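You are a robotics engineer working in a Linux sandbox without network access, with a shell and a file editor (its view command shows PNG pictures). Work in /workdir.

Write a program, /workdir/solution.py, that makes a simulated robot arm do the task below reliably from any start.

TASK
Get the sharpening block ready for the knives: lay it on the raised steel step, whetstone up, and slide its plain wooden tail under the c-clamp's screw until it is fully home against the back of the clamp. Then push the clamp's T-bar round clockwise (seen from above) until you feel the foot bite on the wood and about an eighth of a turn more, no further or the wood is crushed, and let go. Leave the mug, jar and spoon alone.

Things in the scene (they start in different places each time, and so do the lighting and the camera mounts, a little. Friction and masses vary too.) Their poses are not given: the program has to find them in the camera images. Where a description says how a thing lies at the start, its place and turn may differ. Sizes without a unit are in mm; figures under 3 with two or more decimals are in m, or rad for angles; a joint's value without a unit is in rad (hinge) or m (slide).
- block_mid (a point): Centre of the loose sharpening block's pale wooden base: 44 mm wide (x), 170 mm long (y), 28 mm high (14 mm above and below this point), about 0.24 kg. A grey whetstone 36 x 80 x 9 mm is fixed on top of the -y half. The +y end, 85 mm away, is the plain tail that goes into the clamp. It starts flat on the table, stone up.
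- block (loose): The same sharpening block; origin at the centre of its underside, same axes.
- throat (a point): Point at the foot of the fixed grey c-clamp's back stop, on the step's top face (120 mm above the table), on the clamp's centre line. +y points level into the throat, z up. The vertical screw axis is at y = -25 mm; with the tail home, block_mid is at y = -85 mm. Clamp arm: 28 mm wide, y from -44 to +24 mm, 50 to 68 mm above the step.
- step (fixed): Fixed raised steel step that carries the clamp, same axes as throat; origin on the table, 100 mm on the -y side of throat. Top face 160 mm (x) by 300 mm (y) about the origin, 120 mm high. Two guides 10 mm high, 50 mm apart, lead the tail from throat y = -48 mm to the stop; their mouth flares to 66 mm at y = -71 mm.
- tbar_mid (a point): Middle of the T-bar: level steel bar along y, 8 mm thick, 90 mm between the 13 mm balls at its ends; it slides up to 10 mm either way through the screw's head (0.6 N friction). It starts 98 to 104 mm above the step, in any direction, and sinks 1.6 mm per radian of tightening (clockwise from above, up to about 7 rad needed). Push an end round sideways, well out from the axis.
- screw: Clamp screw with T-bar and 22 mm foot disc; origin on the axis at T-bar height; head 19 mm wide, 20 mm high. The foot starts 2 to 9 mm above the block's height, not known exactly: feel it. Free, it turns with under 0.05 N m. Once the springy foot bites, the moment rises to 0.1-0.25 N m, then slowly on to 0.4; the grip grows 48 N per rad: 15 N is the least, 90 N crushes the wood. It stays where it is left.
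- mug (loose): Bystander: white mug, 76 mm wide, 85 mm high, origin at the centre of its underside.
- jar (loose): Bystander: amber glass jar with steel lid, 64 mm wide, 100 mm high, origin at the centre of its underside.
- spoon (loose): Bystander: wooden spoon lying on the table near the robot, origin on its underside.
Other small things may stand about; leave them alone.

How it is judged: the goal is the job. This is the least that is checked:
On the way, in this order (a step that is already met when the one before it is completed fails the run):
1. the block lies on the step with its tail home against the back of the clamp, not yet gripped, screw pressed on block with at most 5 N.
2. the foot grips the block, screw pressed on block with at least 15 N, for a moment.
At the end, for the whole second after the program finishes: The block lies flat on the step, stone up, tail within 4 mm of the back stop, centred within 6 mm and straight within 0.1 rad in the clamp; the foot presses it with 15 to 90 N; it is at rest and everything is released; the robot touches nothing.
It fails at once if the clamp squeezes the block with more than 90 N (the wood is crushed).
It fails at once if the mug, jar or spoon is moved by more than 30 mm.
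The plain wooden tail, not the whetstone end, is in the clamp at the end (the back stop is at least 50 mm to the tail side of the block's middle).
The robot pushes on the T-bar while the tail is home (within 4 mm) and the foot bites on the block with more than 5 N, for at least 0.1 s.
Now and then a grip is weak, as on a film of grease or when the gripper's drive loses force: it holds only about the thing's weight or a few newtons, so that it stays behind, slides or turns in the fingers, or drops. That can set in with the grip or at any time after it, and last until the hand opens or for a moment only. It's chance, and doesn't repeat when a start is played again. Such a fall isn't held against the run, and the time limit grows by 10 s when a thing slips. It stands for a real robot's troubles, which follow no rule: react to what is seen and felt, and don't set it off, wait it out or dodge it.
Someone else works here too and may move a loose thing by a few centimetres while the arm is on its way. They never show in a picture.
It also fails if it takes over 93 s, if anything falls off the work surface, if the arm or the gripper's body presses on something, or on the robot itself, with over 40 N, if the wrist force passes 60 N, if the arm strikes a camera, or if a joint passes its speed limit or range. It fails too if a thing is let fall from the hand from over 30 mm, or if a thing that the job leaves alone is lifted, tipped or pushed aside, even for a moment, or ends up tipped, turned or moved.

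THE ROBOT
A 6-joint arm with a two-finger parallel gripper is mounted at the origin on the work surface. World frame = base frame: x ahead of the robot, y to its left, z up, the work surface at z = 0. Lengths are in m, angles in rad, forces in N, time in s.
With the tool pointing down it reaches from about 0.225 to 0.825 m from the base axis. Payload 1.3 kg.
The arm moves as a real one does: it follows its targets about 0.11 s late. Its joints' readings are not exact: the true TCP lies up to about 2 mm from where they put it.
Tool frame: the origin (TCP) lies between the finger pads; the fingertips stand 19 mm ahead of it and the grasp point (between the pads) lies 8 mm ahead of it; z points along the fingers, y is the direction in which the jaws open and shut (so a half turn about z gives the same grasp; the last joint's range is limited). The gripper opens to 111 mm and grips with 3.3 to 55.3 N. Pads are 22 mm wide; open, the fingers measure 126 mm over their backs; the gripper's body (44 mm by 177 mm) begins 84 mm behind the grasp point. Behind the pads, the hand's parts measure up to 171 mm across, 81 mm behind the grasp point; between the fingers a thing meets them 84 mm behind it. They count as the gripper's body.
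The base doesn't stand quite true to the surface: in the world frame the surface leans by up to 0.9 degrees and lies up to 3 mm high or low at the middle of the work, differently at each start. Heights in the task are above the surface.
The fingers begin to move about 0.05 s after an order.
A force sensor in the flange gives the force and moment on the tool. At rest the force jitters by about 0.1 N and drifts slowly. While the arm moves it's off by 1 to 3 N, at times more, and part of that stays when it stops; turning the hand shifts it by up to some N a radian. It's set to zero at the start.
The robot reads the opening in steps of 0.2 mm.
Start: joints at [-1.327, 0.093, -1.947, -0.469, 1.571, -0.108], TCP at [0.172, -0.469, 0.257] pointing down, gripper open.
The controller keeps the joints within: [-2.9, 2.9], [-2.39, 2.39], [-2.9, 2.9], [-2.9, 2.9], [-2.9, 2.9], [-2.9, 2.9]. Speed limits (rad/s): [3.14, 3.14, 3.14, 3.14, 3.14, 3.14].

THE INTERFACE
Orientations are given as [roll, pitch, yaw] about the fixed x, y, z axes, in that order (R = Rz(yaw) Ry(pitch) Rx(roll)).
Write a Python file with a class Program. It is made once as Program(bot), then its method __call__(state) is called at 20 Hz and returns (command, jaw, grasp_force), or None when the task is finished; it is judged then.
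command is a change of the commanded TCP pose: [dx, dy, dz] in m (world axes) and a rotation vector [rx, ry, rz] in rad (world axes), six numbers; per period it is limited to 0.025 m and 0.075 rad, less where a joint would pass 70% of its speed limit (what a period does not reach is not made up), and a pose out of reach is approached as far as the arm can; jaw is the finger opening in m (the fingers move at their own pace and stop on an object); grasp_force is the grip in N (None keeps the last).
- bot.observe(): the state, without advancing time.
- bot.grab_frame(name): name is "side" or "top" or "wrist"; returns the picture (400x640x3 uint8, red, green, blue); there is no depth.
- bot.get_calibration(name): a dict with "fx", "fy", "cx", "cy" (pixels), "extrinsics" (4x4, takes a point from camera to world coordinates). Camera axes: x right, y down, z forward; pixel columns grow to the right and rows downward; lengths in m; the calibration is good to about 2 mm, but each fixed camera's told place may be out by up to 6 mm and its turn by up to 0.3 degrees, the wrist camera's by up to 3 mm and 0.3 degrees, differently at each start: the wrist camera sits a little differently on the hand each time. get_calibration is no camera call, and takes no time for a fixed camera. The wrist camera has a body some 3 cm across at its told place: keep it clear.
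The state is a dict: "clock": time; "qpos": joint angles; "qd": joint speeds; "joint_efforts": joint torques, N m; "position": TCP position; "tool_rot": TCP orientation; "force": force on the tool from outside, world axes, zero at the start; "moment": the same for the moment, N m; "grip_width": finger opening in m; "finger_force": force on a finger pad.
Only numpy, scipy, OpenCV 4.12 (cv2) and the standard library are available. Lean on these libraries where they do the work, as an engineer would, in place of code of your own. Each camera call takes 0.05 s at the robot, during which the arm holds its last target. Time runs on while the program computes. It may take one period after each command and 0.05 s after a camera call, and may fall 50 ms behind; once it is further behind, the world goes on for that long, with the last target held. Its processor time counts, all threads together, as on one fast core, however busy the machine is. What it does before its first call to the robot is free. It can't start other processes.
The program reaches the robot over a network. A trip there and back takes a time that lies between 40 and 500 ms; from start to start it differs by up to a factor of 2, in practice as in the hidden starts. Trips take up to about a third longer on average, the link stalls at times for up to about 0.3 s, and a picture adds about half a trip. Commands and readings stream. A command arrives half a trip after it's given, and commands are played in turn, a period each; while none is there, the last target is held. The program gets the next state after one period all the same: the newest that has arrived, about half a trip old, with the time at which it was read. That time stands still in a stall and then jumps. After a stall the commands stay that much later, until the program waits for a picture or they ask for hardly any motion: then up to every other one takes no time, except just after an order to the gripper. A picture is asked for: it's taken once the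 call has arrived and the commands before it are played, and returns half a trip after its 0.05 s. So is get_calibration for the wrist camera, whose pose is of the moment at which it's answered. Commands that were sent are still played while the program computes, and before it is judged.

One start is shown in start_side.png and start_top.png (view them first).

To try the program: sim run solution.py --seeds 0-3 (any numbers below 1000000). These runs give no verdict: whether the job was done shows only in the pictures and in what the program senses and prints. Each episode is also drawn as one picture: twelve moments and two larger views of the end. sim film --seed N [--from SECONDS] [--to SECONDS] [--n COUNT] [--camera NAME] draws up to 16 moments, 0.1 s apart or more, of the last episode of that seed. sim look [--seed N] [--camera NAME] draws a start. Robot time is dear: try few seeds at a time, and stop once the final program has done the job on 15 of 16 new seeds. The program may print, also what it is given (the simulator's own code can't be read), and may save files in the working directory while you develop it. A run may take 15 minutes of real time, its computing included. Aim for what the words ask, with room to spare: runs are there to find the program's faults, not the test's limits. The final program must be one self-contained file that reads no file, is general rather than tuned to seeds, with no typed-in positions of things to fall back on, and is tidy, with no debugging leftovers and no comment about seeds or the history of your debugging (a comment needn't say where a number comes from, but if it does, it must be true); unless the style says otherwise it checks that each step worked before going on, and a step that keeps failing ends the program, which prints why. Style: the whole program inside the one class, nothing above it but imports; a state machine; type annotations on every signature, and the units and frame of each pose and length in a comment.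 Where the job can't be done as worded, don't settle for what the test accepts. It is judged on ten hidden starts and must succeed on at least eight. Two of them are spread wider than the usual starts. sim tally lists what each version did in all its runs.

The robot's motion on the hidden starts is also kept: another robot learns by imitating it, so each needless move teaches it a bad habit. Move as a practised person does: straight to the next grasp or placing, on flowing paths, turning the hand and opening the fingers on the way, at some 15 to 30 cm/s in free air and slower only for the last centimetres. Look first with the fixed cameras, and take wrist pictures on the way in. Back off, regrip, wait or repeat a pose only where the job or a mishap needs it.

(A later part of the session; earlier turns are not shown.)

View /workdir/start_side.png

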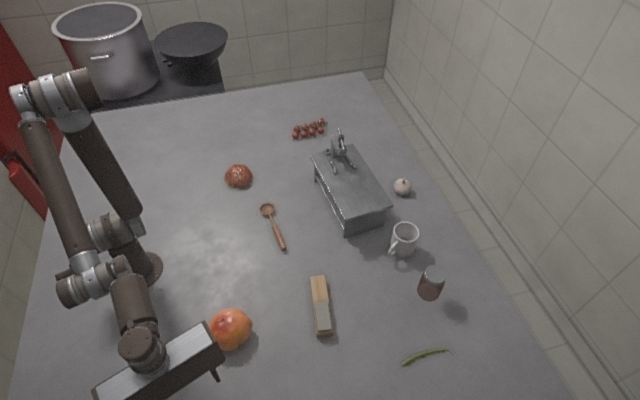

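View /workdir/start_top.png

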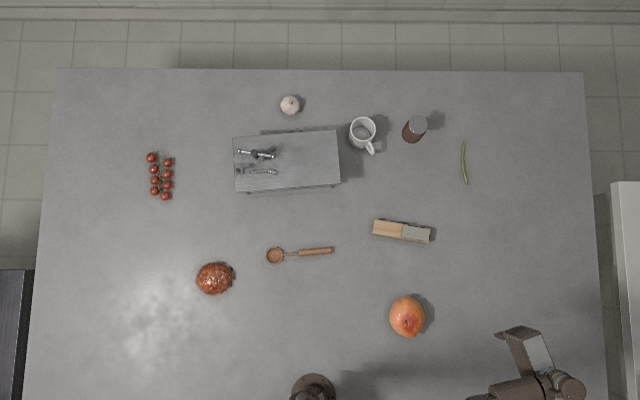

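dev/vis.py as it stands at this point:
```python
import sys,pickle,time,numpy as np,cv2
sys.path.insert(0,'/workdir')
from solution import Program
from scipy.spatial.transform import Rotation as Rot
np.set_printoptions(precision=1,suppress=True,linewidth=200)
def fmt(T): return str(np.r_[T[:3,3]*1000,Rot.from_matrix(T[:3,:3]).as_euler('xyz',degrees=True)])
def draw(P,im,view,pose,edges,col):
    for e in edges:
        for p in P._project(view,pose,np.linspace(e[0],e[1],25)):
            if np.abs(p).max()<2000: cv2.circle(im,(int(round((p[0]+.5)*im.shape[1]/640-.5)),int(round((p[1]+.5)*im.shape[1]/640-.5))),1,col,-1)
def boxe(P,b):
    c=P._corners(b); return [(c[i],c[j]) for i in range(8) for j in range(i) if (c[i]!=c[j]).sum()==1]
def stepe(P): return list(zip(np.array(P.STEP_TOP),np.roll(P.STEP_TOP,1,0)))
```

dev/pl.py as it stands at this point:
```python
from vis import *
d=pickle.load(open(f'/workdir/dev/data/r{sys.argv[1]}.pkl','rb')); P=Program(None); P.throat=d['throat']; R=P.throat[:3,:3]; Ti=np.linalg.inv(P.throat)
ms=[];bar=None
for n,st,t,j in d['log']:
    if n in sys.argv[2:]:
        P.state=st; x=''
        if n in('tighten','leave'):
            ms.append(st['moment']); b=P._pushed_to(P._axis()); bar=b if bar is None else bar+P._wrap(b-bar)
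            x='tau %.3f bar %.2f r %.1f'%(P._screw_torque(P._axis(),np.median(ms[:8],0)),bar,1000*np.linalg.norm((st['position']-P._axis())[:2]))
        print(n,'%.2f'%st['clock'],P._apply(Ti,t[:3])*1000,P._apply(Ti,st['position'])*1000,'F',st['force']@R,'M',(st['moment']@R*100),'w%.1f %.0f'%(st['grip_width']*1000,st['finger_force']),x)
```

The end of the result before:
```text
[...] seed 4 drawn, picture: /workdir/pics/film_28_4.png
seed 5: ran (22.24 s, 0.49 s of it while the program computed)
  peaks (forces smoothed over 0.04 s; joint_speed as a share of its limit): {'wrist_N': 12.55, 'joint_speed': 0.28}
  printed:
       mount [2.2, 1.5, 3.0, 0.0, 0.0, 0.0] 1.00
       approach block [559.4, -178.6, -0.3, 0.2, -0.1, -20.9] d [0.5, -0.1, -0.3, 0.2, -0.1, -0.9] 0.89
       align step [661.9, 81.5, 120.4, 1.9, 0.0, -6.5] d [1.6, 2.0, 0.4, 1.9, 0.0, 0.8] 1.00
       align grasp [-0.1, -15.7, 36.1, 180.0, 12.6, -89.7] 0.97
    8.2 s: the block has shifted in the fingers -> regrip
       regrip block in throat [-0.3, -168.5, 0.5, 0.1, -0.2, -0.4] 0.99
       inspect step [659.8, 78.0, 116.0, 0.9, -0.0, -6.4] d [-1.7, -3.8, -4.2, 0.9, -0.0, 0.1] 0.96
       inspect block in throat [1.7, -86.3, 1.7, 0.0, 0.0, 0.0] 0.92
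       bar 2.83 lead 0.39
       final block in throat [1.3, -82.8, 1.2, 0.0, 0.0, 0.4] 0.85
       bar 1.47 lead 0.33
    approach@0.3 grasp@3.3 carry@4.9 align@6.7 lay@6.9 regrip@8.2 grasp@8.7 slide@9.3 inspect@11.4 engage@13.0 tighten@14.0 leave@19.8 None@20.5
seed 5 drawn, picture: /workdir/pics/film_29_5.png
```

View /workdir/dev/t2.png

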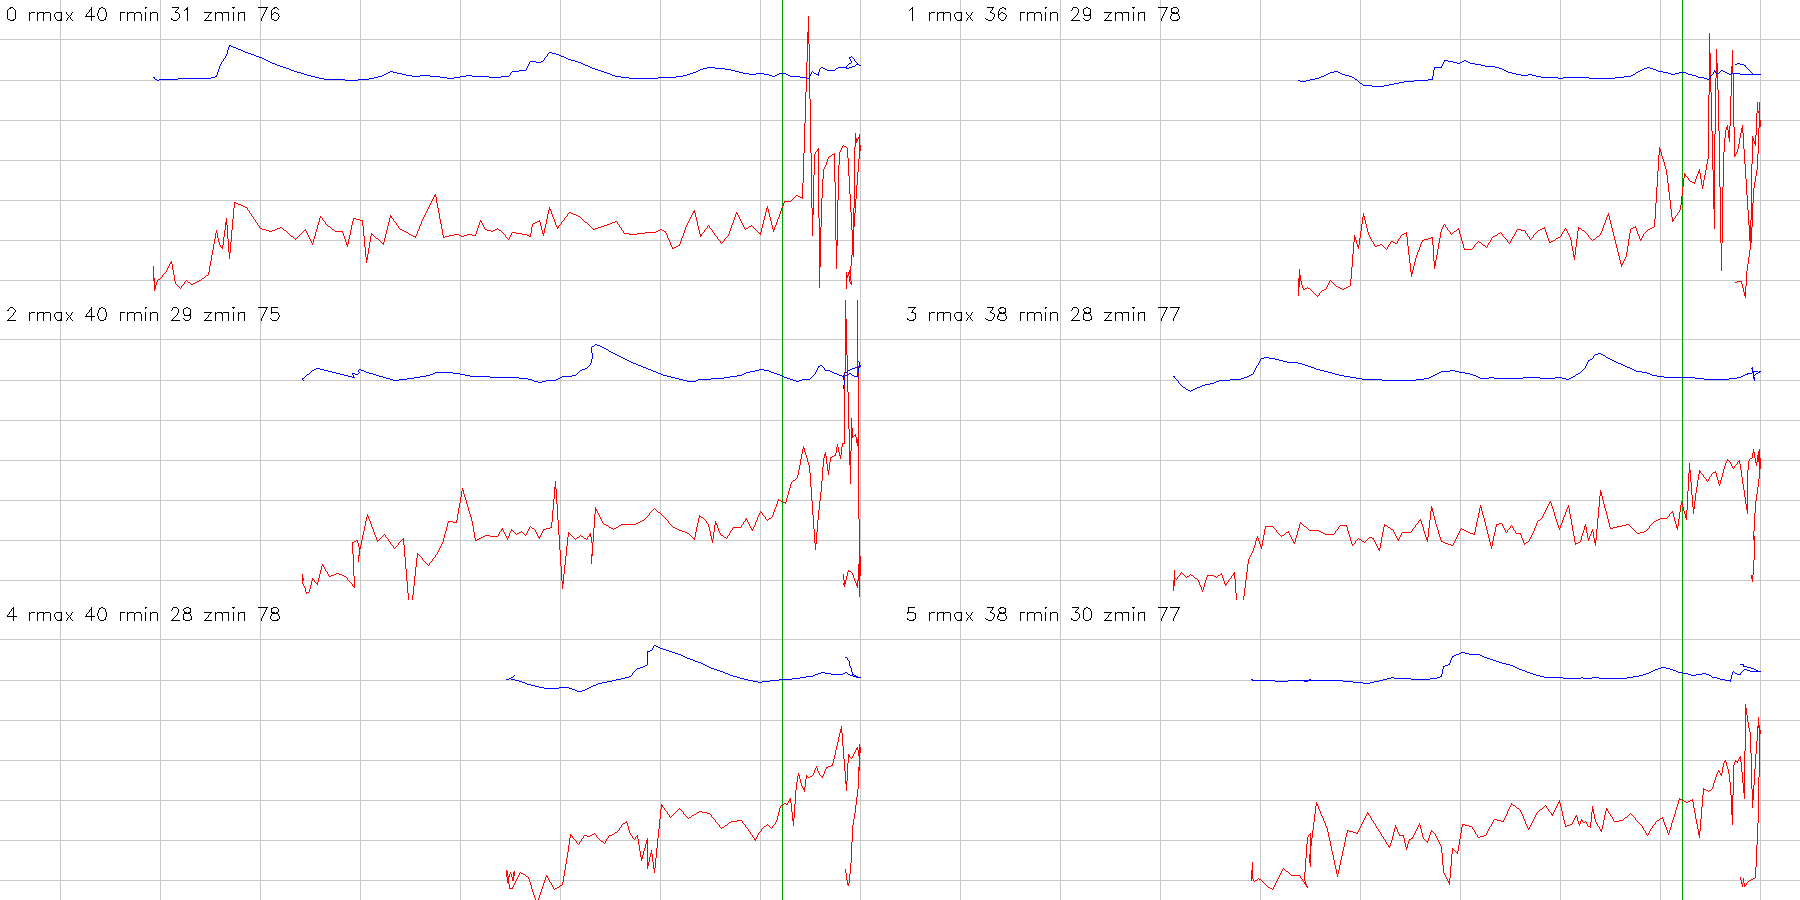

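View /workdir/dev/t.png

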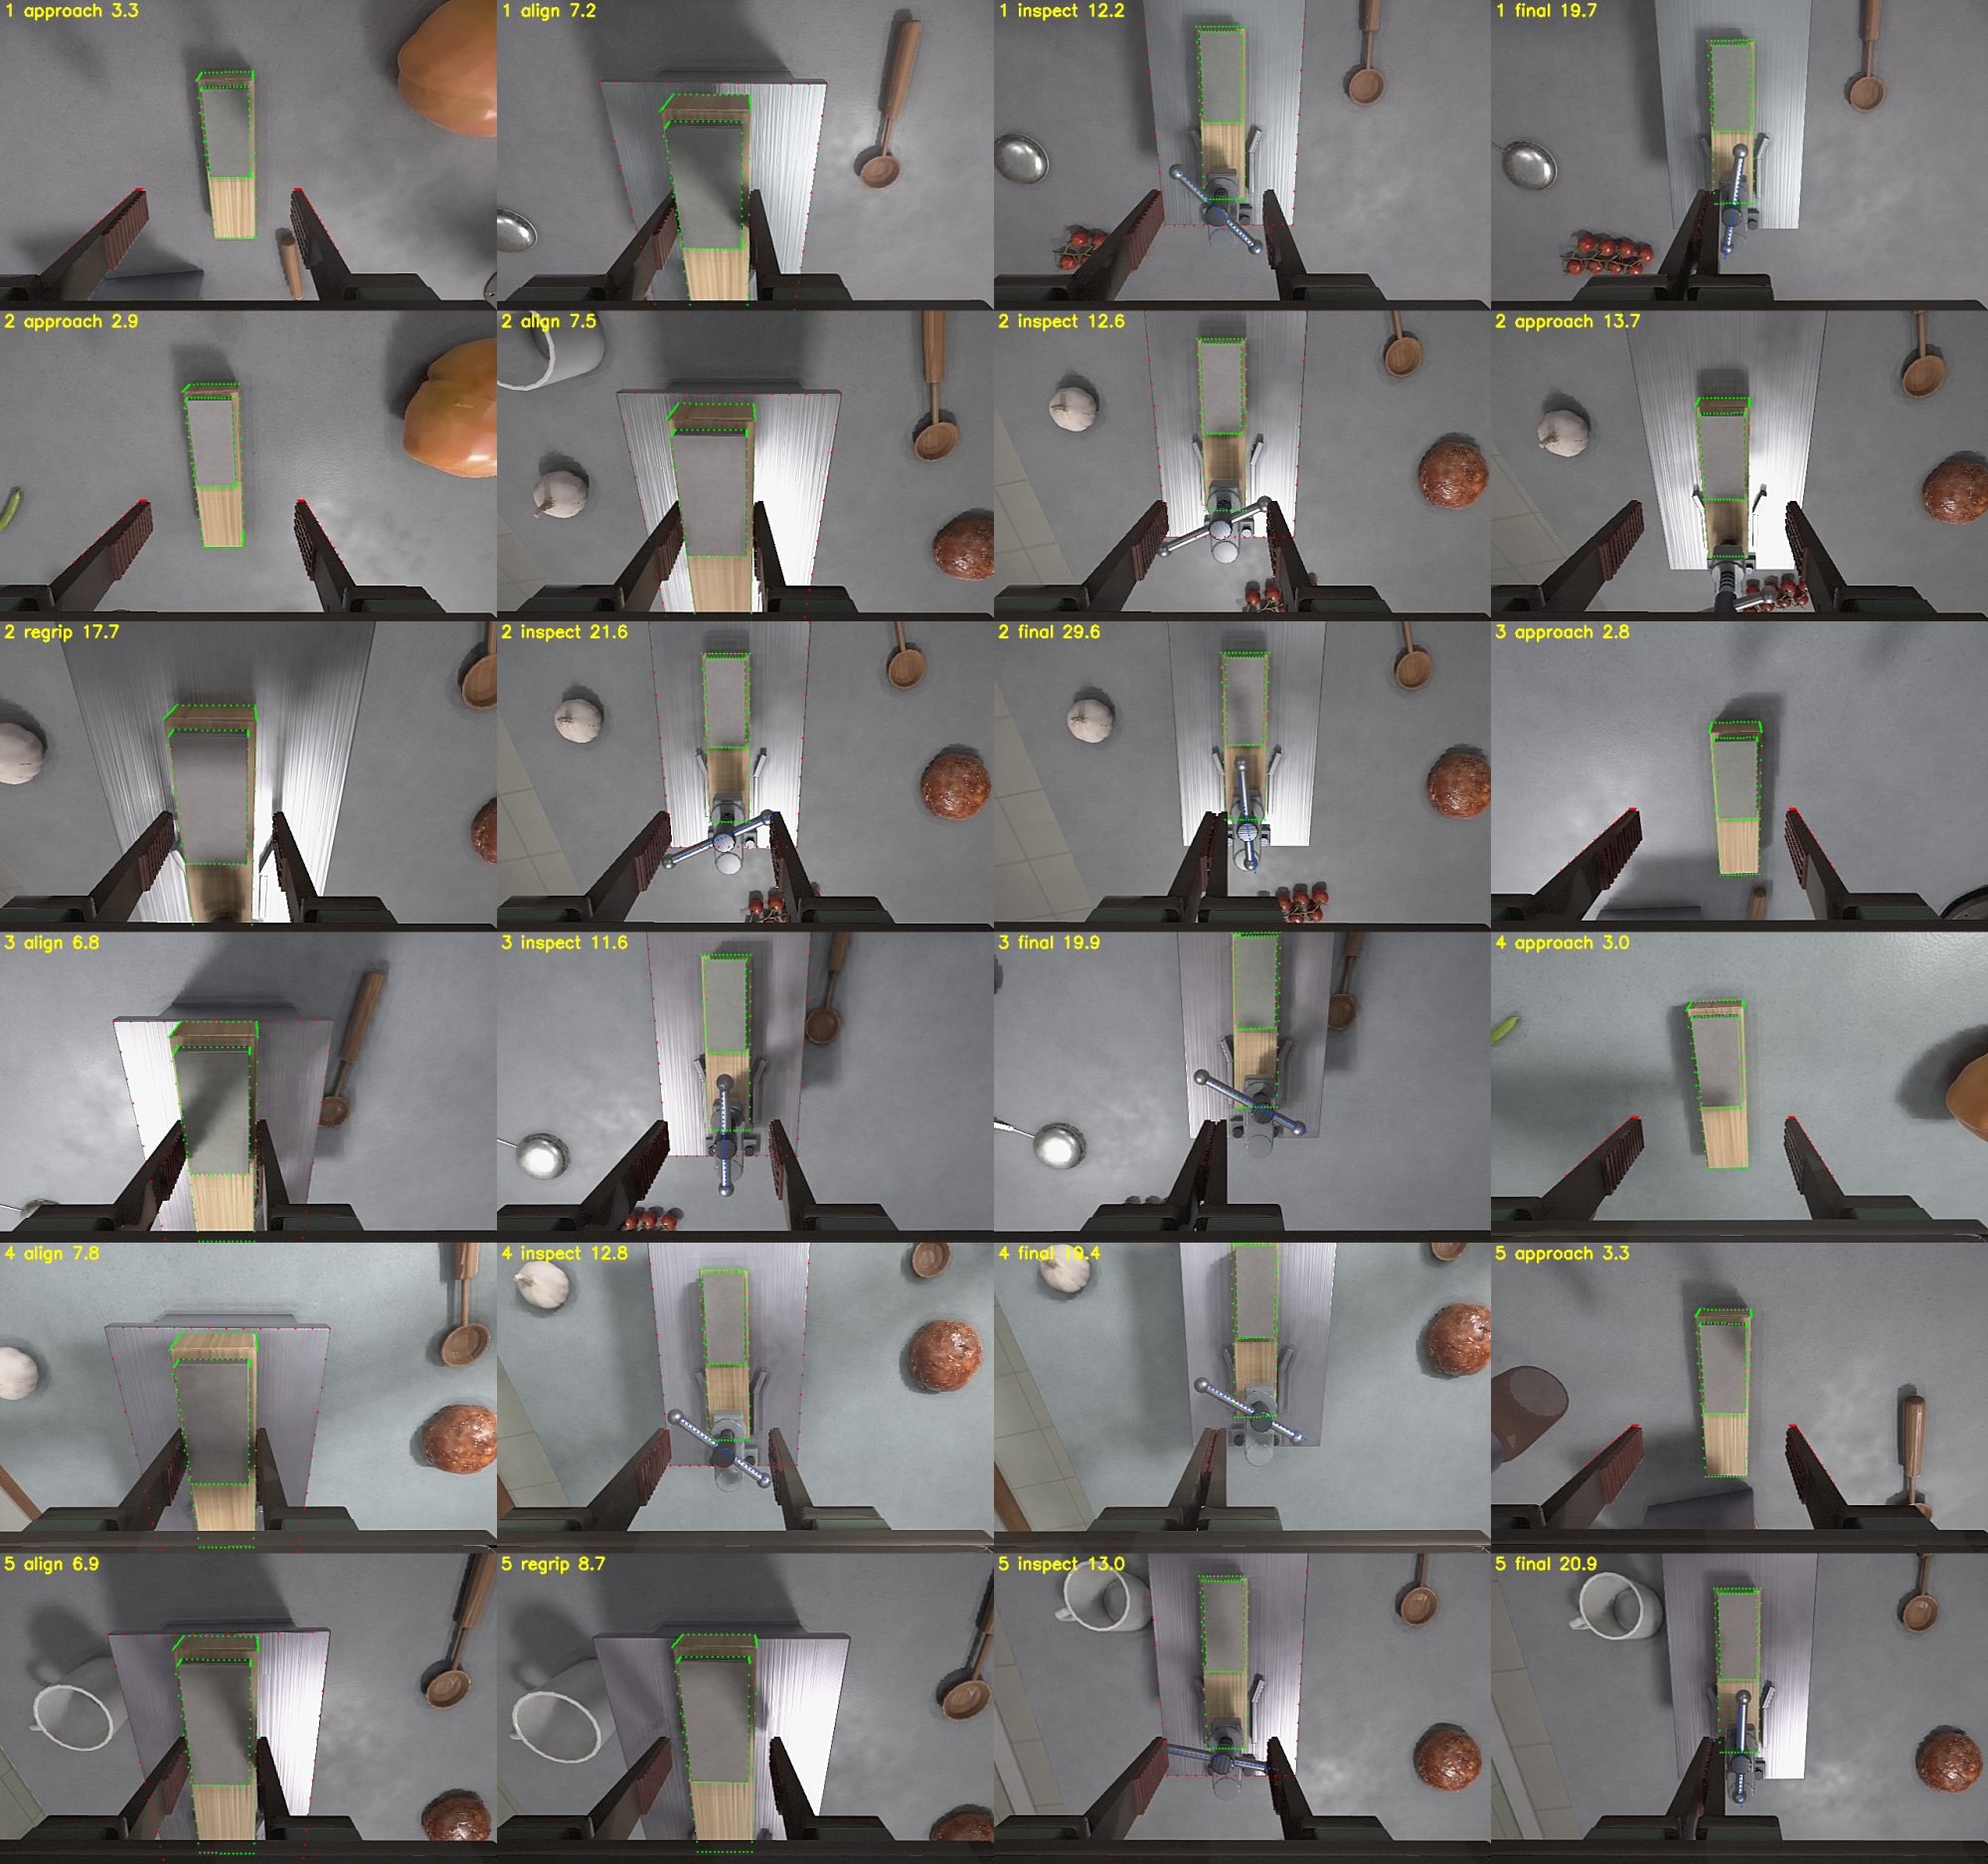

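```bash
cd /workdir; cat > dev/t6.py <<'E'
from vis import *
P=Program(None)
for s in (1,4):
    d=pickle.load(open(f'/workdir/dev/data/r{s}.pkl','rb')); Ti=np.linalg.inv(d['throat'])
    for p in d['pics'][2:5]:
        t=p['state']['clock']; P.state=p['state']; T0=P._tool(); print(s,p['name'],t)
        for n,st,tg,j in d['log']:
            if t-.62<st['clock']<t+.25:
                P.state=st; T=P._tool(); print('  ',n,'%.3f'%(st['clock']-t),(T[:3,3]-T0[:3,3])@d['throat'][:3,:3]*1000,Rot.from_matrix(T[:3,:3]@T0[:3,:3].T).as_rotvec()@d['throat'][:3,:3]*1000,'tgt',(tg[:3]-T0[:3,3])@d['throat'][:3,:3]*1000)
# straightness of the step's long edges
for s in (0,1,2,3,4,5):
    d=pickle.load(open(f'/workdir/dev/data/r{s}.pkl','rb'))
    for p in d['pics']:
        if p['name'] in('align','inspect'):
            v=P._prepare(p['image'],p['lens'],p['pose']); P.state=p['state'];P.mount=np.linalg.inv(P._tool())@p['pose']; P._mask_hand(v)
            pose,su,c,edges,vp=p['fits'][0]
            for e in edges:
                pts,n=P._edge_pieces(v,pose,e[None])
                if len(pts)<14: continue
                px=P._project(v,pose,pts); off=np.arange(-4,4.01,.25)
                pr=np.float32(px[:,:,None]+off[:,None]*n[:,None,None]).reshape(-1,len(off),2)
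                L=cv2.remap(v.grey,pr,None,cv2.INTER_LINEAR).reshape(len(pts),5,-1).mean(1); g=np.abs(np.gradient(cv2.GaussianBlur(L,(7,1),0),axis=1))
                print(s,p['name'],px[0,2].round(),px[-1,2].round(),off[g.argmax(1)][::2])
E
python3 dev/t6.py; python3 dev/pl.py 4 lay slide inspect | cut -c1-140 | head -85
```

```text
1 approach 3.275
   approach -0.583 [-8.  -7.8 50.5] [-23.1  -6.7  34.4] tgt [-2.3 -0.8  3.8]
   approach -0.533 [-4.4 -5.2 40.6] [-18.9  -4.5  26.6] tgt [-2.1 -0.7  0.6]
   approach -0.483 [-2.8 -3.8 31.2] [-16.8  -0.2  19.7] tgt [-2.1 -0.7 -1.1]
   approach -0.433 [-1.2 -2.4 23.1] [-12.9   0.4  14.4] tgt [-2.1 -0.7 -1.8]
   approach -0.383 [ 0.1 -1.4 16.4] [-9.8  0.1 10.7] tgt [-2.1 -0.7 -1.9]
   approach -0.333 [ 0.7 -0.8 11. ] [-7.1  0.1  7.7] tgt [-2.1 -0.7 -1.9]
   approach -0.283 [ 1.  -0.7  7.1] [-5.7 -0.4  5.1] tgt [-2.1 -0.7 -1.9]
   grasp -0.233 [ 1.  -0.5  4.3] [-4.1 -0.9  3.5] tgt [-2.1 -0.5 -2.2]
   grasp 0.125 [-0.9 -0.5 -0.7] [ 1.4  0.7 -2.4] tgt [-2.1  0.1 -3.4]
   grasp 0.175 [-1.1 -0.6 -0.9] [ 1.7  0.9 -3.2] tgt [-2.1  1.4 -6. ]
   grasp 0.225 [-1.3 -0.8 -1. ] [ 1.9  1.  -3.9] tgt [ -2.1   3.  -10.3]
1 align 7.1833
   carry -0.592 [-35.1 -46.9  -4.5] [  4.   13.5 -22. ] tgt [-2.8 -6.9  0.5]
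   carry -0.533 [-27.8 -34.   -4.5] [  3.2  13.5 -12.8] tgt [-0.8 -3.8  0.5]
   carry -0.483 [-22.2 -23.1  -4.5] [ 2.5 13.5 -3.6] tgt [ 0.3 -1.9  0.5]
   carry -0.433 [-17.4 -13.5  -4.4] [ 9.5 11.8  1.8] tgt [ 0.8 -1.1  0.5]
   carry -0.383 [-13.8  -9.2  -4.6] [ 1.  13.7  4.7] tgt [ 1.  -0.9  0.5]
   align -0.333 [-10.1  -4.6  -4.2] [ 3.3 11.9  4.4] tgt [ 1.  -0.9  0.5]
   align -0.283 [-6.6 -1.4 -3. ] [2.3 8.4 5.5] tgt [ 1.  -0.9  0.5]
   lay -0.233 [-3.8 -0.  -1.9] [1.  5.  4.7] tgt [ 1.  -0.9  0.1]
   lay 0.050 [ 0.3 -0.1  0.2] [-0.  -0.7 -0.3] tgt [ 1.3 -0.8 -1.1]
   lay 0.100 [ 0.5 -0.2  0.4] [-0.3 -1.1 -0.5] tgt [ 1.7 -0.8 -3.8]
   lay 0.150 [ 0.7 -0.1  0.5] [ 0.1 -1.5 -0.6] tgt [ 2.2 -0.7 -7.6]
   lay 0.200 [ 0.9 -0.1  0.6] [ 0.3 -2.1 -0.7] tgt [  2.6  -0.6 -11.8]
1 inspect 12.2083
   inspect -0.575 [  0.2 -48.4 -18. ] [167.5   1.  -12. ] tgt [ 0.6 -5.1 -1.4]
   inspect -0.525 [  0.3 -39.6 -10.8] [141.2   0.7  -9.6] tgt [ 0.7 -2.  -1.3]
   inspect -0.475 [  0.2 -31.4  -6.7] [110.4   1.8  -8.7] tgt [ 0.7 -0.3 -1.2]
   inspect -0.425 [ -0.4 -23.   -4.7] [81.2  3.7 -6.8] tgt [ 0.7  0.4 -1.2]
   inspect -0.375 [ -1.3 -14.3  -2.6] [55.7  2.8 -2. ] tgt [ 0.7  0.5 -1.2]
   inspect -0.325 [-2.  -4.  -0.1] [50.6  0.6  3.2] tgt [ 0.7  0.5 -1.2]
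   inspect -0.283 [-1.8 -2.   1.1] [31.7 -2.4  3.3] tgt [ 0.7  0.5 -1.2]
   engage -0.225 [-1.4 -1.2  1.3] [12.8 -2.8  1.6] tgt [ 0.3  0.7 -1.2]
   engage 0.117 [ 0.5 -0.3 -0.5] [-2.   0.7 -0.1] tgt [-1.   1.3 -1.2]
   engage 0.167 [ 0.6 -0.2 -0.6] [-1.3  1.  -0.3] tgt [-3.7  2.7 -1.3]
   engage 0.217 [ 0.7 -0.2 -0.7] [-1.3  1.2 -0.1] tgt [-8.   4.8 -1.5]
4 approach 2.975
   approach -0.600 [-16.6 -10.5  61.4] [-36.2   3.6  98.1] tgt [-2.5 -0.3 10. ]
   approach -0.550 [-8.6 -6.  52.8] [-31.5  -0.9  79.1] tgt [-2.1 -0.   4.7]
   approach -0.500 [-2.9 -2.  43.8] [-21.4  -6.2  60.6] tgt [-1.9  0.1  0.7]
   approach -0.450 [-1.2 -1.8 34.1] [-20.1  -2.2  43.4] tgt [-1.8  0.1 -1.7]
   approach -0.400 [ 0.1 -1.1 25.5] [-14.4  -1.4  28.8] tgt [-1.8  0.1 -2.8]
   approach -0.358 [ 0.8 -1.  19.8] [-12.7  -1.   19.7] tgt [-1.8  0.2 -3.1]
   approach -0.300 [ 1.6 -0.7 13.5] [-9.9 -2.1 10.9] tgt [-1.8  0.2 -3.1]
   approach -0.250 [ 1.9 -0.5  9.2] [-7.7 -3.1  6.4] tgt [-1.8  0.2 -3.1]
   grasp -0.200 [ 1.5 -0.   5.5] [-4.9 -2.1  3.7] tgt [-1.8  0.3 -3.5]
   grasp 0.125 [-1.  -0.6 -1.4] [ 1.7  1.6 -2. ] tgt [-1.6  0.7 -4.7]
   grasp 0.175 [-1.3 -0.9 -1.7] [ 2.1  1.8 -2.4] tgt [-1.3  1.5 -7.5]
   grasp 0.225 [-1.6 -1.3 -2. ] [ 2.4  2.  -2.8] tgt [ -1.    2.6 -11.9]
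4 align 7.775
   carry -0.575 [ -8.8 -77.8  -2.6] [  1.    9.  -13.7] tgt [ 0.6 -5.7  0.4]
   carry -0.533 [ -8.1 -66.6  -2.6] [  0.7   9.  -11.1] tgt [ 0.8 -2.2  0.4]
   carry -0.475 [ -7.5 -51.3  -2.6] [ 0.2  8.9 -6.5] tgt [ 1.  -0.2  0.4]
   carry -0.425 [ -7.3 -38.6  -2.6] [-0.3  8.9 -1.5] tgt [1.  0.7 0.4]
   align -0.375 [ -7.7 -26.4  -2.7] [-0.6  8.9  4.9] tgt [1.  0.7 0.4]
   align -0.325 [ -8.1 -15.4  -2.4] [ 5.1 10.4  8.8] tgt [1.  0.7 0.4]
   lay -0.275 [-6.3 -9.7 -2. ] [3.6 8.  7.5] tgt [1.1 0.7 0.1]
   lay 0.050 [ 0.6 -0.5  0.1] [-0.6 -1.  -1.3] tgt [ 1.4  0.8 -1.1]
   lay 0.100 [ 1.  -0.6  0.4] [ 0.8 -1.3 -2.1] tgt [ 2.   1.1 -3.7]
   lay 0.150 [ 1.3 -0.7  0.5] [ 0.7 -1.8 -2.6] tgt [ 2.7  1.4 -7.3]
   lay 0.192 [ 1.5 -0.7  0.5] [ 1.  -2.2 -2.7] tgt [  3.3   1.6 -11.2]
4 inspect 12.7667
   inspect -0.592 [  5.9 -51.3 -21. ] [168.7  -0.9 -10.9] tgt [ 0.1 -8.7 -1.8]
   inspect -0.542 [  4.9 -43.7 -12.3] [143.2  -0.4 -10.2] tgt [ 0.  -4.3 -1.6]
   inspect -0.500 [  4.  -35.5  -5.3] [121.2  -4.1  -7.3] tgt [-0.  -1.4 -1.5]
   inspect -0.442 [  3.  -24.    1.1] [89.1 -8.4 -3. ] tgt [-0.   0.1 -1.5]
   inspect -0.392 [  0.6 -14.5   2.3] [62.6 -6.8  2.2] tgt [-0.   0.7 -1.5]
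   inspect -0.342 [-3.1 -4.4  2.1] [54.   3.4  6.2] tgt [-0.   0.7 -1.5]
   inspect -0.292 [-2.7 -1.6  1.9] [31.2  0.8  6.2] tgt [-0.   0.7 -1.5]
   inspect -0.242 [-2.1  0.   2. ] [20.9  1.   3.8] tgt [-0.   0.7 -1.5]
   engage -0.192 [-1.7  0.9  1.8] [11.3 -0.2  3.5] tgt [-0.4  0.8 -1.5]
   engage 0.108 [ 0.6 -0.6 -0.5] [-3.8 -1.3 -0.3] tgt [-1.8  1.3 -1.5]
   engage 0.158 [ 0.7 -0.5 -0.6] [-3.8 -1.1 -0.4] tgt [-4.6  2.3 -1.6]
   engage 0.208 [ 0.7 -0.5 -0.8] [-3.9 -0.9 -0.6] tgt [-9.1  3.9 -1.8]
0 align [433. 126.] [401. 340.] [-0.2 -0.2 -0.2 -0.2 -0.2 -0.2 -0.5 -0.5 -0.2]
0 align [147. 114.] [429. 115.] [ 0.5  0.   0.   0.   0.   0.   0.   0.   0.  -0.2  0.   0.   0.   0.  -0.2]
0 inspect [402.   9.] [388. 257.] [-0.2 -0.2  0.   0.   0.   0.  -0.2 -0.5 -0.2 -0.2 -0.2]
0 inspect [214. 227.] [194.   9.] [-0.8 -0.8  0.   0.   0.   0.  -0.2  0.   0.   0. ]
1 align [422. 119.] [391. 344.] [-0.2 -0.2 -0.2 -0.2 -0.2  0.  -0.2 -0.2 -0.2 -0.2]
1 align [138. 105.] [418. 108.] [ 0.   0.2  0.  -0.2 -0.5  0.2  0.2  0.  -0.2  0.2  0.2  0.  -0.2 -0.2 -0.2]
1 inspect [400.   9.] [385. 275.] [ 0.   0.   0.   0.2  0.   0.  -0.2 -0.2 -0.2  0.   0.   0. ]
1 inspect [213. 227.] [192.  10.] [-1.2  0.2 -0.2 -0.2  0.  -0.2  0.   0.   0.   0.2]
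2 align [440. 118.] [405. 339.] [ 0.   0.   0.   0.   0.  -0.2 -0.2 -0.2 -0.2 -0.2]
2 align [161. 106.] [436. 107.] [-0.2  0.   0.  -1.8  0.2  0.   0.   0.   0.   0.  -0.2 -0.2 -0.2 -0.2]
2 inspect [401.  13.] [387. 258.] [-0.5 -0.5 -0.2  0.  -0.2 -0.2  0.  -0.2 -0.2 -0.2 -0.2]
2 inspect [216. 228.] [196.  14.] [-0.8 -0.8 -0.5 -0.5 -2.  -2.  -2.  -2.  -2.  -1.8]
2 inspect [401.  15.] [386. 266.] [-0.5 -0.2 -0.2  0.  -0.2 -0.2  0.  -0.2 -0.2  0.   0.   0. ]
2 inspect [217. 228.] [197.  15.] [-0.8 -0.8 -0.5 -0.5 -2.  -2.  -2.  -1.8 -1.8 -1.8]
3 align [428. 124.] [396. 340.] [ 0.2  0.2  0.2 -1.2 -0.5  1.   1.2  0.2  0.2  0.2]
3 align [152. 115.] [423. 114.] [ 0.5  0.5  0.8  0.8 -1.2 -1.  -1.  -1.  -0.8 -1.8 -2.8  0.2  0.2  0.5]
3 inspect [402.  18.] [387. 264.] [-0.2  0.   0.2 -0.2  0.   0.   0.5  0.5 -0.5  1.2 -0.2]
3 inspect [213. 223.] [195.  17.] [-0.2 -0.2 -0.2 -0.2 -0.2 -0.2 -0.2  0.  -1.8]
4 align [423. 121.] [394. 325.] [ 0.2  0.5  0.8 -0.8 -0.2 -0.2  0.   0.   0.2]
4 align [142. 109.] [418. 110.] [-0.2 -0.2  0.   0.   0.   0.2  0.   0.   0.   0.  -0.2 -0.2 -0.2  0. ]
4 inspect [402.   7.] [388. 262.] [-0.2 -0.2  0.5  0.2  0.2  0.8  1.  -0.5  0.   0.   0.   0.2]
4 inspect [216. 224.] [195.   8.] [ 2.5 -0.2 -0.2 -0.2 -0.2 -0.2 -0.2 -0.2  0.   0. ]
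5 align [423. 111.] [399. 318.] [-0.2 -0.2 -0.2 -0.2 -0.2  0.  -0.2 -0.2 -0.2]
5 align [145. 105.] [418. 101.] [ 0.2  0.5  0.   0.2 -0.2  0.  -0.8 -0.2  0.   0.  -0.5  0.  -0.5 -0.5]
5 inspect [402.  19.] [389. 252.] [-0.2 -0.2 -0.2  0.   0.   0.   0.  -0.2 -0.2 -0.2 -0.2]
5 inspect [217. 222.] [197.   5.] [-0.8 -1.   0.   0.   0.   0.  -0.2  0.   0.  -1.8]
lay 7.50 [  -2.1 -183.6   62.9] [  -9.6 -194.1   60.9] F [-1.6  2.7 -2. ] M [3.3 7.  1.7] w43.8 40 
lay 7.83 [  -1.8 -183.5   61.7] [  -2.6 -184.9   63. ] F [-0.2  1.  -2.6] M [-25.    0.1  -0.3] w43.8 40 
lay 7.88 [  -1.2 -183.3   59.1] [  -2.3 -184.9   63.2] F [-0.4  1.9 -2.3] M [-16.6   4.1  -0.8] w43.8 40 
lay 7.92 [  -0.6 -183.    55.5] [  -2.  -185.1   63.3] F [-0.8  1.8 -2.4] M [-20.5   2.8   0. ] w43.8 40 
lay 7.97 [   0.1 -182.7   51.6] [  -1.7 -185.    63.3] F [-0.8  1.8 -2.3] M [-20.9   3.    0.8] w43.8 40 
lay 8.03 [   0.5 -182.5   48. ] [  -1.3 -184.7   62.9] F [-1.1  1.8 -1.8] M [-17.3   3.9   0.1] w43.8 40 
lay 8.07 [   0.8 -182.4   44.8] [  -0.5 -184.5   61.5] F [-1.   1.3 -2.2] M [-17.7   4.3   0.7] w43.8 40 
lay 8.12 [   1.  -182.3   41.9] [   0.6 -184.2   59.2] F [-0.8  1.1 -2.1] M [-18.9   2.8   2.2] w43.8 40 
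lay 8.18 [   1.1 -182.3   39.4] [   1.9 -183.9   56.4] F [-0.9  0.9 -2.2] M [-18.2   4.5  -0.4] w43.8 40 
lay 8.22 [   1.2 -182.2   37.3] [   3.2 -183.5   53.6] F [-0.6  1.8 -2.1] M [-19.2   5.    0.2] w43.8 40 
lay 8.27 [   1.2 -182.2   35.5] [   4.3 -183.3   51.5] F [-0.6  1.8 -1.6] M [-17.9   0.6   0.2] w43.8 40 
lay 8.32 [   1.2 -182.2   34.1] [   4.5 -183.2   47.7] F [-0.7  2.  -1.9] M [-18.5   1.1  -1.6] w43.8 40 
lay 8.38 [   1.3 -182.2   33.1] [   3.9 -183.3   44. ] F [-1.2  1.6 -2.6] M [-19.6   4.5   1.1] w43.8 40 
lay 8.43 [   1.3 -182.2   32.5] [   3.3 -183.2   40.8] F [-1.6  1.4 -2.6] M [-19.1   6.    1.8] w43.8 40 
lay 8.47 [   1.3 -182.2   32.2] [   2.9 -183.    38.4] F [-1.1  1.6 -2.3] M [-18.5   3.4   0.4] w43.8 40 
lay 8.53 [   1.3 -182.2   32.1] [   2.7 -182.8   36.6] F [-1.2  1.2 -2.6] M [-20.3   4.5  -0.7] w43.8 40 
lay 8.57 [   1.3 -182.2   31.9] [   2.5 -182.7   35.2] F [-1.   1.2 -2.6] M [-19.6   2.4   0.5] w43.8 40 
lay 8.62 [   1.3 -182.2   31.7] [   2.2 -182.6   34.1] F [-0.7  1.2 -2.4] M [-20.3   2.7   0.3] w43.8 40 
lay 8.68 [   1.3 -182.2   31.5] [   2.1 -182.5   33.4] F [-0.7  1.1 -2.2] M [-20.    3.6  -0.2] w43.8 40 
lay 8.72 [   1.3 -182.2   31.3] [   2.  -182.4   33.1] F [-0.7  1.3 -2.1] M [-20.7   3.5   0.7] w43.8 40 
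lay 8.78 [   1.3 -182.2   31.1] [   2.  -182.4   33. ] F [-0.5  1.3 -2. ] M [-20.1   3.   -0.9] w43.8 40 
lay 8.82 [   1.3 -182.2   30.9] [   1.9 -182.4   32.8] F [-0.6  1.1 -2.1] M [-19.8   4.   -1.2] w43.8 40 
lay 8.88 [   1.3 -182.2   30.7] [   1.9 -182.4   32.5] F [-0.6  1.  -2.1] M [-19.7   1.7   2.2] w43.8 40 
lay 8.92 [   1.3 -182.2   30.5] [   1.8 -182.4   32.3] F [-0.7  1.4 -2. ] M [-19.5   3.6   1.6] w43.8 40 
lay 8.97 [   1.3 -182.2   30.3] [   1.8 -182.3   32.1] F [-0.6  1.  -1.7] M [-14.4   4.3   1.3] w43.8 40 
lay 9.03 [   1.3 -182.2   30.1] [   1.9 -182.2   32.1] F [-0.9  1.3 -1.6] M [-16.1   3.2   1.4] w43.8 40 
lay 9.07 [   1.3 -182.2   29.9] [   1.9 -182.2   32. ] F [-0.7  0.8 -1.4] M [-13.2   5.8   0.8] w43.8 40 
lay 9.12 [   1.3 -182.2   29.7] [   1.9 -182.1   31.9] F [-0.6  0.9 -0.9] M [-8.4  6.3  2.7] w43.8 40 
lay 9.18 [   1.3 -182.2   29.5] [   2.  -182.    31.8] F [-0.8  1.1 -0.6] M [-8.   7.1  2.1] w43.8 40 
slide 9.22 [   1.3 -181.8   29.6] [   2.  -182.    31.7] F [-0.7  1.1 -0.3] M [-5.   8.3  1.2] w43.8 40 
slide 9.28 [   1.3 -180.5   29.7] [   2.1 -182.    31.6] F [-0.9  0.9 -0.1] M [-1.   9.1  3.9] w43.8 40 
slide 9.32 [   1.3 -177.8   30.1] [   2.1 -182.    31.5] F [-0.9  0.9  0.3] M [ 2.9 10.5  2.1] w43.8 40 
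slide 9.37 [   1.3 -173.9   30.5] [   2.2 -182.    31.4] F [-1.1  0.9  0.7] M [ 5.1 14.1  3.1] w43.8 40 
slide 9.43 [   1.3 -169.5   30.9] [   2.3 -182.    31.4] F [-1.2  1.1  1.2] M [ 2.4 19.   4.4] w43.8 40 
slide 9.47 [   1.3 -165.    31.2] [   2.4 -181.9   31.4] F [-1.4  0.7  2.4] M [ 2.2 25.5  5.7] w43.8 40 
slide 9.52 [   1.4 -160.5   31.4] [   2.6 -181.8   31.4] F [-1.5  0.5  3.6] M [-0.7 35.   8.6] w43.8 40 
slide 9.57 [   1.4 -156.    31.6] [   3.  -181.    31.4] F [-1.1 -1.8  5.2] M [ 0.4 24.7  6. ] w43.8 40 
slide 9.62 [   1.4 -151.5   31.7] [   2.8 -176.5   31.4] F [0.2 0.1 3.3] M [ 7.7  4.3 -0.2] w43.8 40 
slide 9.68 [   1.4 -147.    31.8] [   2.1 -171.2   31.3] F [-0.5  0.1  3.2] M [ 5.9 10.2  2.3] w43.8 40 
slide 9.72 [   1.5 -142.5   31.8] [   1.7 -165.8   31.3] F [-1.   0.6  2.6] M [5.9 4.7 0.4] w43.8 40 
slide 9.78 [   1.5 -138.    31.9] [   1.5 -160.9   31.2] F [-0.6  0.2  2.5] M [ 9.7 -1.5 -1.9] w43.8 40 
slide 9.82 [   1.5 -133.5   32. ] [   1.3 -155.9   31.2] F [-0.6 -0.2  1.6] M [ 9.5 -5.6 -1.7] w43.8 40 
slide 9.88 [   1.5 -129.2   32. ] [   1.1 -150.8   31.2] F [-1.4  0.   1.9] M [ 9.8 -3.5 -0. ] w43.8 40 
slide 9.93 [   1.6 -125.1   32.1] [   1.  -145.9   31.2] F [-0.6  0.5  1.4] M [11.6 -4.7 -0.7] w43.8 40 
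slide 9.97 [   1.6 -121.3   32.2] [   0.9 -141.3   31.2] F [-0.7  0.2  1.5] M [ 9.8 -4.  -1.5] w43.8 40 
slide 10.03 [   1.6 -117.9   32.2] [   0.9 -136.7   31.3] F [-1.4  0.1  1. ] M [ 9.4 -2.2  2. ] w43.8 40 
slide 10.07 [   1.6 -114.7   32.3] [   0.9 -132.3   31.4] F [-1.2  0.4  0.6] M [ 9.4 -1.2  1.4] w43.8 40 
slide 10.12 [   1.6 -111.8   32.3] [   1.  -128.1   31.5] F [-1.   1.   0.7] M [ 8.   1.3 -0.5] w43.8 40 
slide 10.18 [   1.6 -109.2   32.4] [   1.  -124.2   31.5] F [-0.9  0.7  0.7] M [ 8.9 -1.   0.6] w43.8 40 
slide 10.22 [   1.6 -106.9   32.4] [   1.2 -120.7   31.6] F [-0.7  1.5  0.6] M [6.6 1.3 0.5] w43.8 40 
slide 10.28 [   1.7 -104.9   32.4] [   1.4 -117.6   31.7] F [-1.1  0.8  0.1] M [4.9 5.7 0.7] w43.8 40 
slide 10.32 [   1.7 -103.2   32.5] [   1.5 -115.2   31.8] F [-0.7  0.7 -0.5] M [3.9 5.3 1. ] w43.8 40 
slide 10.38 [   1.7 -101.8   32.5] [   1.5 -111.9   31.8] F [-1.   0.9 -0.6] M [1.2 6.4 1.1] w43.8 40 
slide 10.42 [   1.7 -100.8   32.5] [   1.5 -109.8   31.8] F [-1.3  1.2 -0.5] M [0.5 5.3 1.5] w43.8 40 
slide 10.47 [   1.7 -100.    32.5] [   1.5 -107.2   31.8] F [-1.   0.9 -0.4] M [-0.8  6.3 -1.4] w43.8 40 
slide 10.53 [  1.7 -99.5  32.5] [   1.5 -105.4   31.9] F [-1.1  1.  -1. ] M [-2.2  4.8  0.8] w43.8 40 
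slide 10.57 [  1.7 -99.3  32.5] [   1.6 -103.8   31.9] F [-0.8  1.1 -0.9] M [-3.9  3.2 -0.7] w43.8 40 
slide 10.62 [  1.7 -99.2  32.5] [   1.6 -102.5   31.9] F [-0.9  0.9 -1. ] M [-5.2  3.6  0.6] w43.8 40 
slide 10.67 [  1.7 -98.5  32.5] [   1.6 -101.6   32. ] F [-0.8  1.1 -1.1] M [-6.5  3.8  0.5] w43.8 40 
slide 10.72 [  1.7 -97.8  32.5] [   1.7 -100.8   32. ] F [-1.1  0.9 -1.5] M [-8.8  3.9  1. ] w43.8 40 
slide 10.78 [  1.7 -97.1  32.5] [   1.7 -100.4   32. ] F [-1.   0.9 -1.5] M [-11.7   4.3   1.1] w43.8 40 
slide 10.82 [  1.7 -96.4  32.5] [   1.7 -100.2   32. ] F [-1.   0.9 -1.8] M [-11.4   6.    2. ] w43.8 40 
slide 10.87 [  1.7 -95.7  32.5] [   1.8 -100.    32. ] F [-1.4  0.7 -1.3] M [-19.3   7.1   3.6] w43.8 40 
slide 10.93 [  1.7 -95.   32.5] [   2.1 -100.    32.1] F [-1.2  0.  -1.5] M [-30.8  10.9   4.8] w43.8 40 
slide 10.97 [  1.7 -94.3  32.5] [   2.4 -100.    32.1] F [-1.4 -0.8 -1. ] M [-43.7  22.4   4. ] w43.8 40 
slide 11.02 [  1.7 -93.6  32.5] [   2.5 -100.    32.1] F [-2.1 -1.8 -0.4] M [-55.   36.8   8. ] w43.8 40 
slide 11.07 [  1.7 -92.9  32.5] [  2.6 -99.9  32. ] F [-3.7 -3.9  0.8] M [-81.8  66.9  29.7] w43.8 40 
slide 11.12 [  1.7 -92.2  32.5] [  2.7 -99.9  31.9] F [-4.9 -5.5  1.6] M [-99.8  87.1  38.4] w43.8 40 
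inspect 11.18 [  2.1 -94.8  32.3] [  2.7 -99.9  31.8] F [-5.7 -6.5  2.3] M [-112.2  106.    48.4] w43.8 40 
inspect 11.22 [  2.4 -97.3  32.1] [  2.8 -99.9  31.8] F [-6.8 -7.7  3.1] M [-126.4  124.8   56.5] w43.8 40 
inspect 11.28 [  2.7 -99.9  31.8] [  2.8 -99.9  31.7] F [-7.8 -8.8  4. ] M [-139.3  145.3   63.7] w43.8 40 
inspect 11.32 [  2.7 -99.9  31.8] [  2.9 -99.8  31.6] F [-6.2 -6.1  0.4] M [-131.6  106.5   38.7] w44.0 10 
inspect 11.38 [  2.7 -99.9  32.3] [  2.4 -94.7  32.9] F [-1.   3.2  0.3] M [ 6.2 -5.6 -3.1] w48.1 0 
inspect 11.42 [  2.7 -99.9  33.8] [  1.  -92.   33.9] F [-2.1  1.9  0.2] M [-1.3 12.9  5.2] w53.5 0 
inspect 11.47 [  2.7 -99.9  37. ] [ -1.  -89.4  33.2] F [-1.7  2.3 -0.7] M [-3.4 14.5  4.2] w60.8 0 
inspect 11.53 [  2.7 -99.9  41.9] [ -0.8 -89.2  33. ] F [-0.8  2.8 -1.5] M [2.7 3.9 0.7] w64.4 0 
inspect 11.57 [  2.7 -99.9  48.5] [  1.9 -93.2  33.8] F [-0.1  0.9 -0.2] M [-14.8  -5.7  -1.8] w65.4 0 
inspect 11.62 [  2.7 -99.9  56.8] [  2.9 -96.1  32.9] F [-0.8 -0.2 -1.3] M [-22.4   0.5   1.1] w65.9 0 
inspect 11.68 [  2.7 -99.9  67. ] [  3.4 -98.2  32.3] F [ 0.3  2.7 -0.8] M [ 2.8  0.  -0.4] w65.9 0 
inspect 11.72 [  2.7 -99.9  78.8] [   2.9 -101.    33.5] F [-0.9  2.9 -1.1] M [-2.2  6.   0.9] w66.1 0 
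inspect 11.78 [  2.7 -99.9  92. ] [   2.6 -103.    37.5] F [-0.7  1.3 -1.8] M [-12.    4.7   1. ] w66.1 0 
inspect 11.82 [  2.7 -99.9 105.8] [   2.1 -102.3   44.8] F [-1.4  2.2 -0.8] M [-2.9  6.9 -0. ] w66.1 0 
inspect 11.88 [  2.7 -98.6 119.4] [   2.  -101.4   54.2] F [-2.1  1.1  0.2] M [-2.3  5.9  0.4] w66.1 0 
inspect 11.93 [  2.6 -94.4 130.9] [   1.8 -100.8   64.9] F [-1.8  1.2  0.7] M [-4.2  4.1  0.4] w66.1 0 
inspect 11.97 [  2.5 -87.1 139.1] [   1.8 -100.4   77. ] F [ 0.7  2.  -0.4] M [-6.9  3.   0.2] w66.1 0
```

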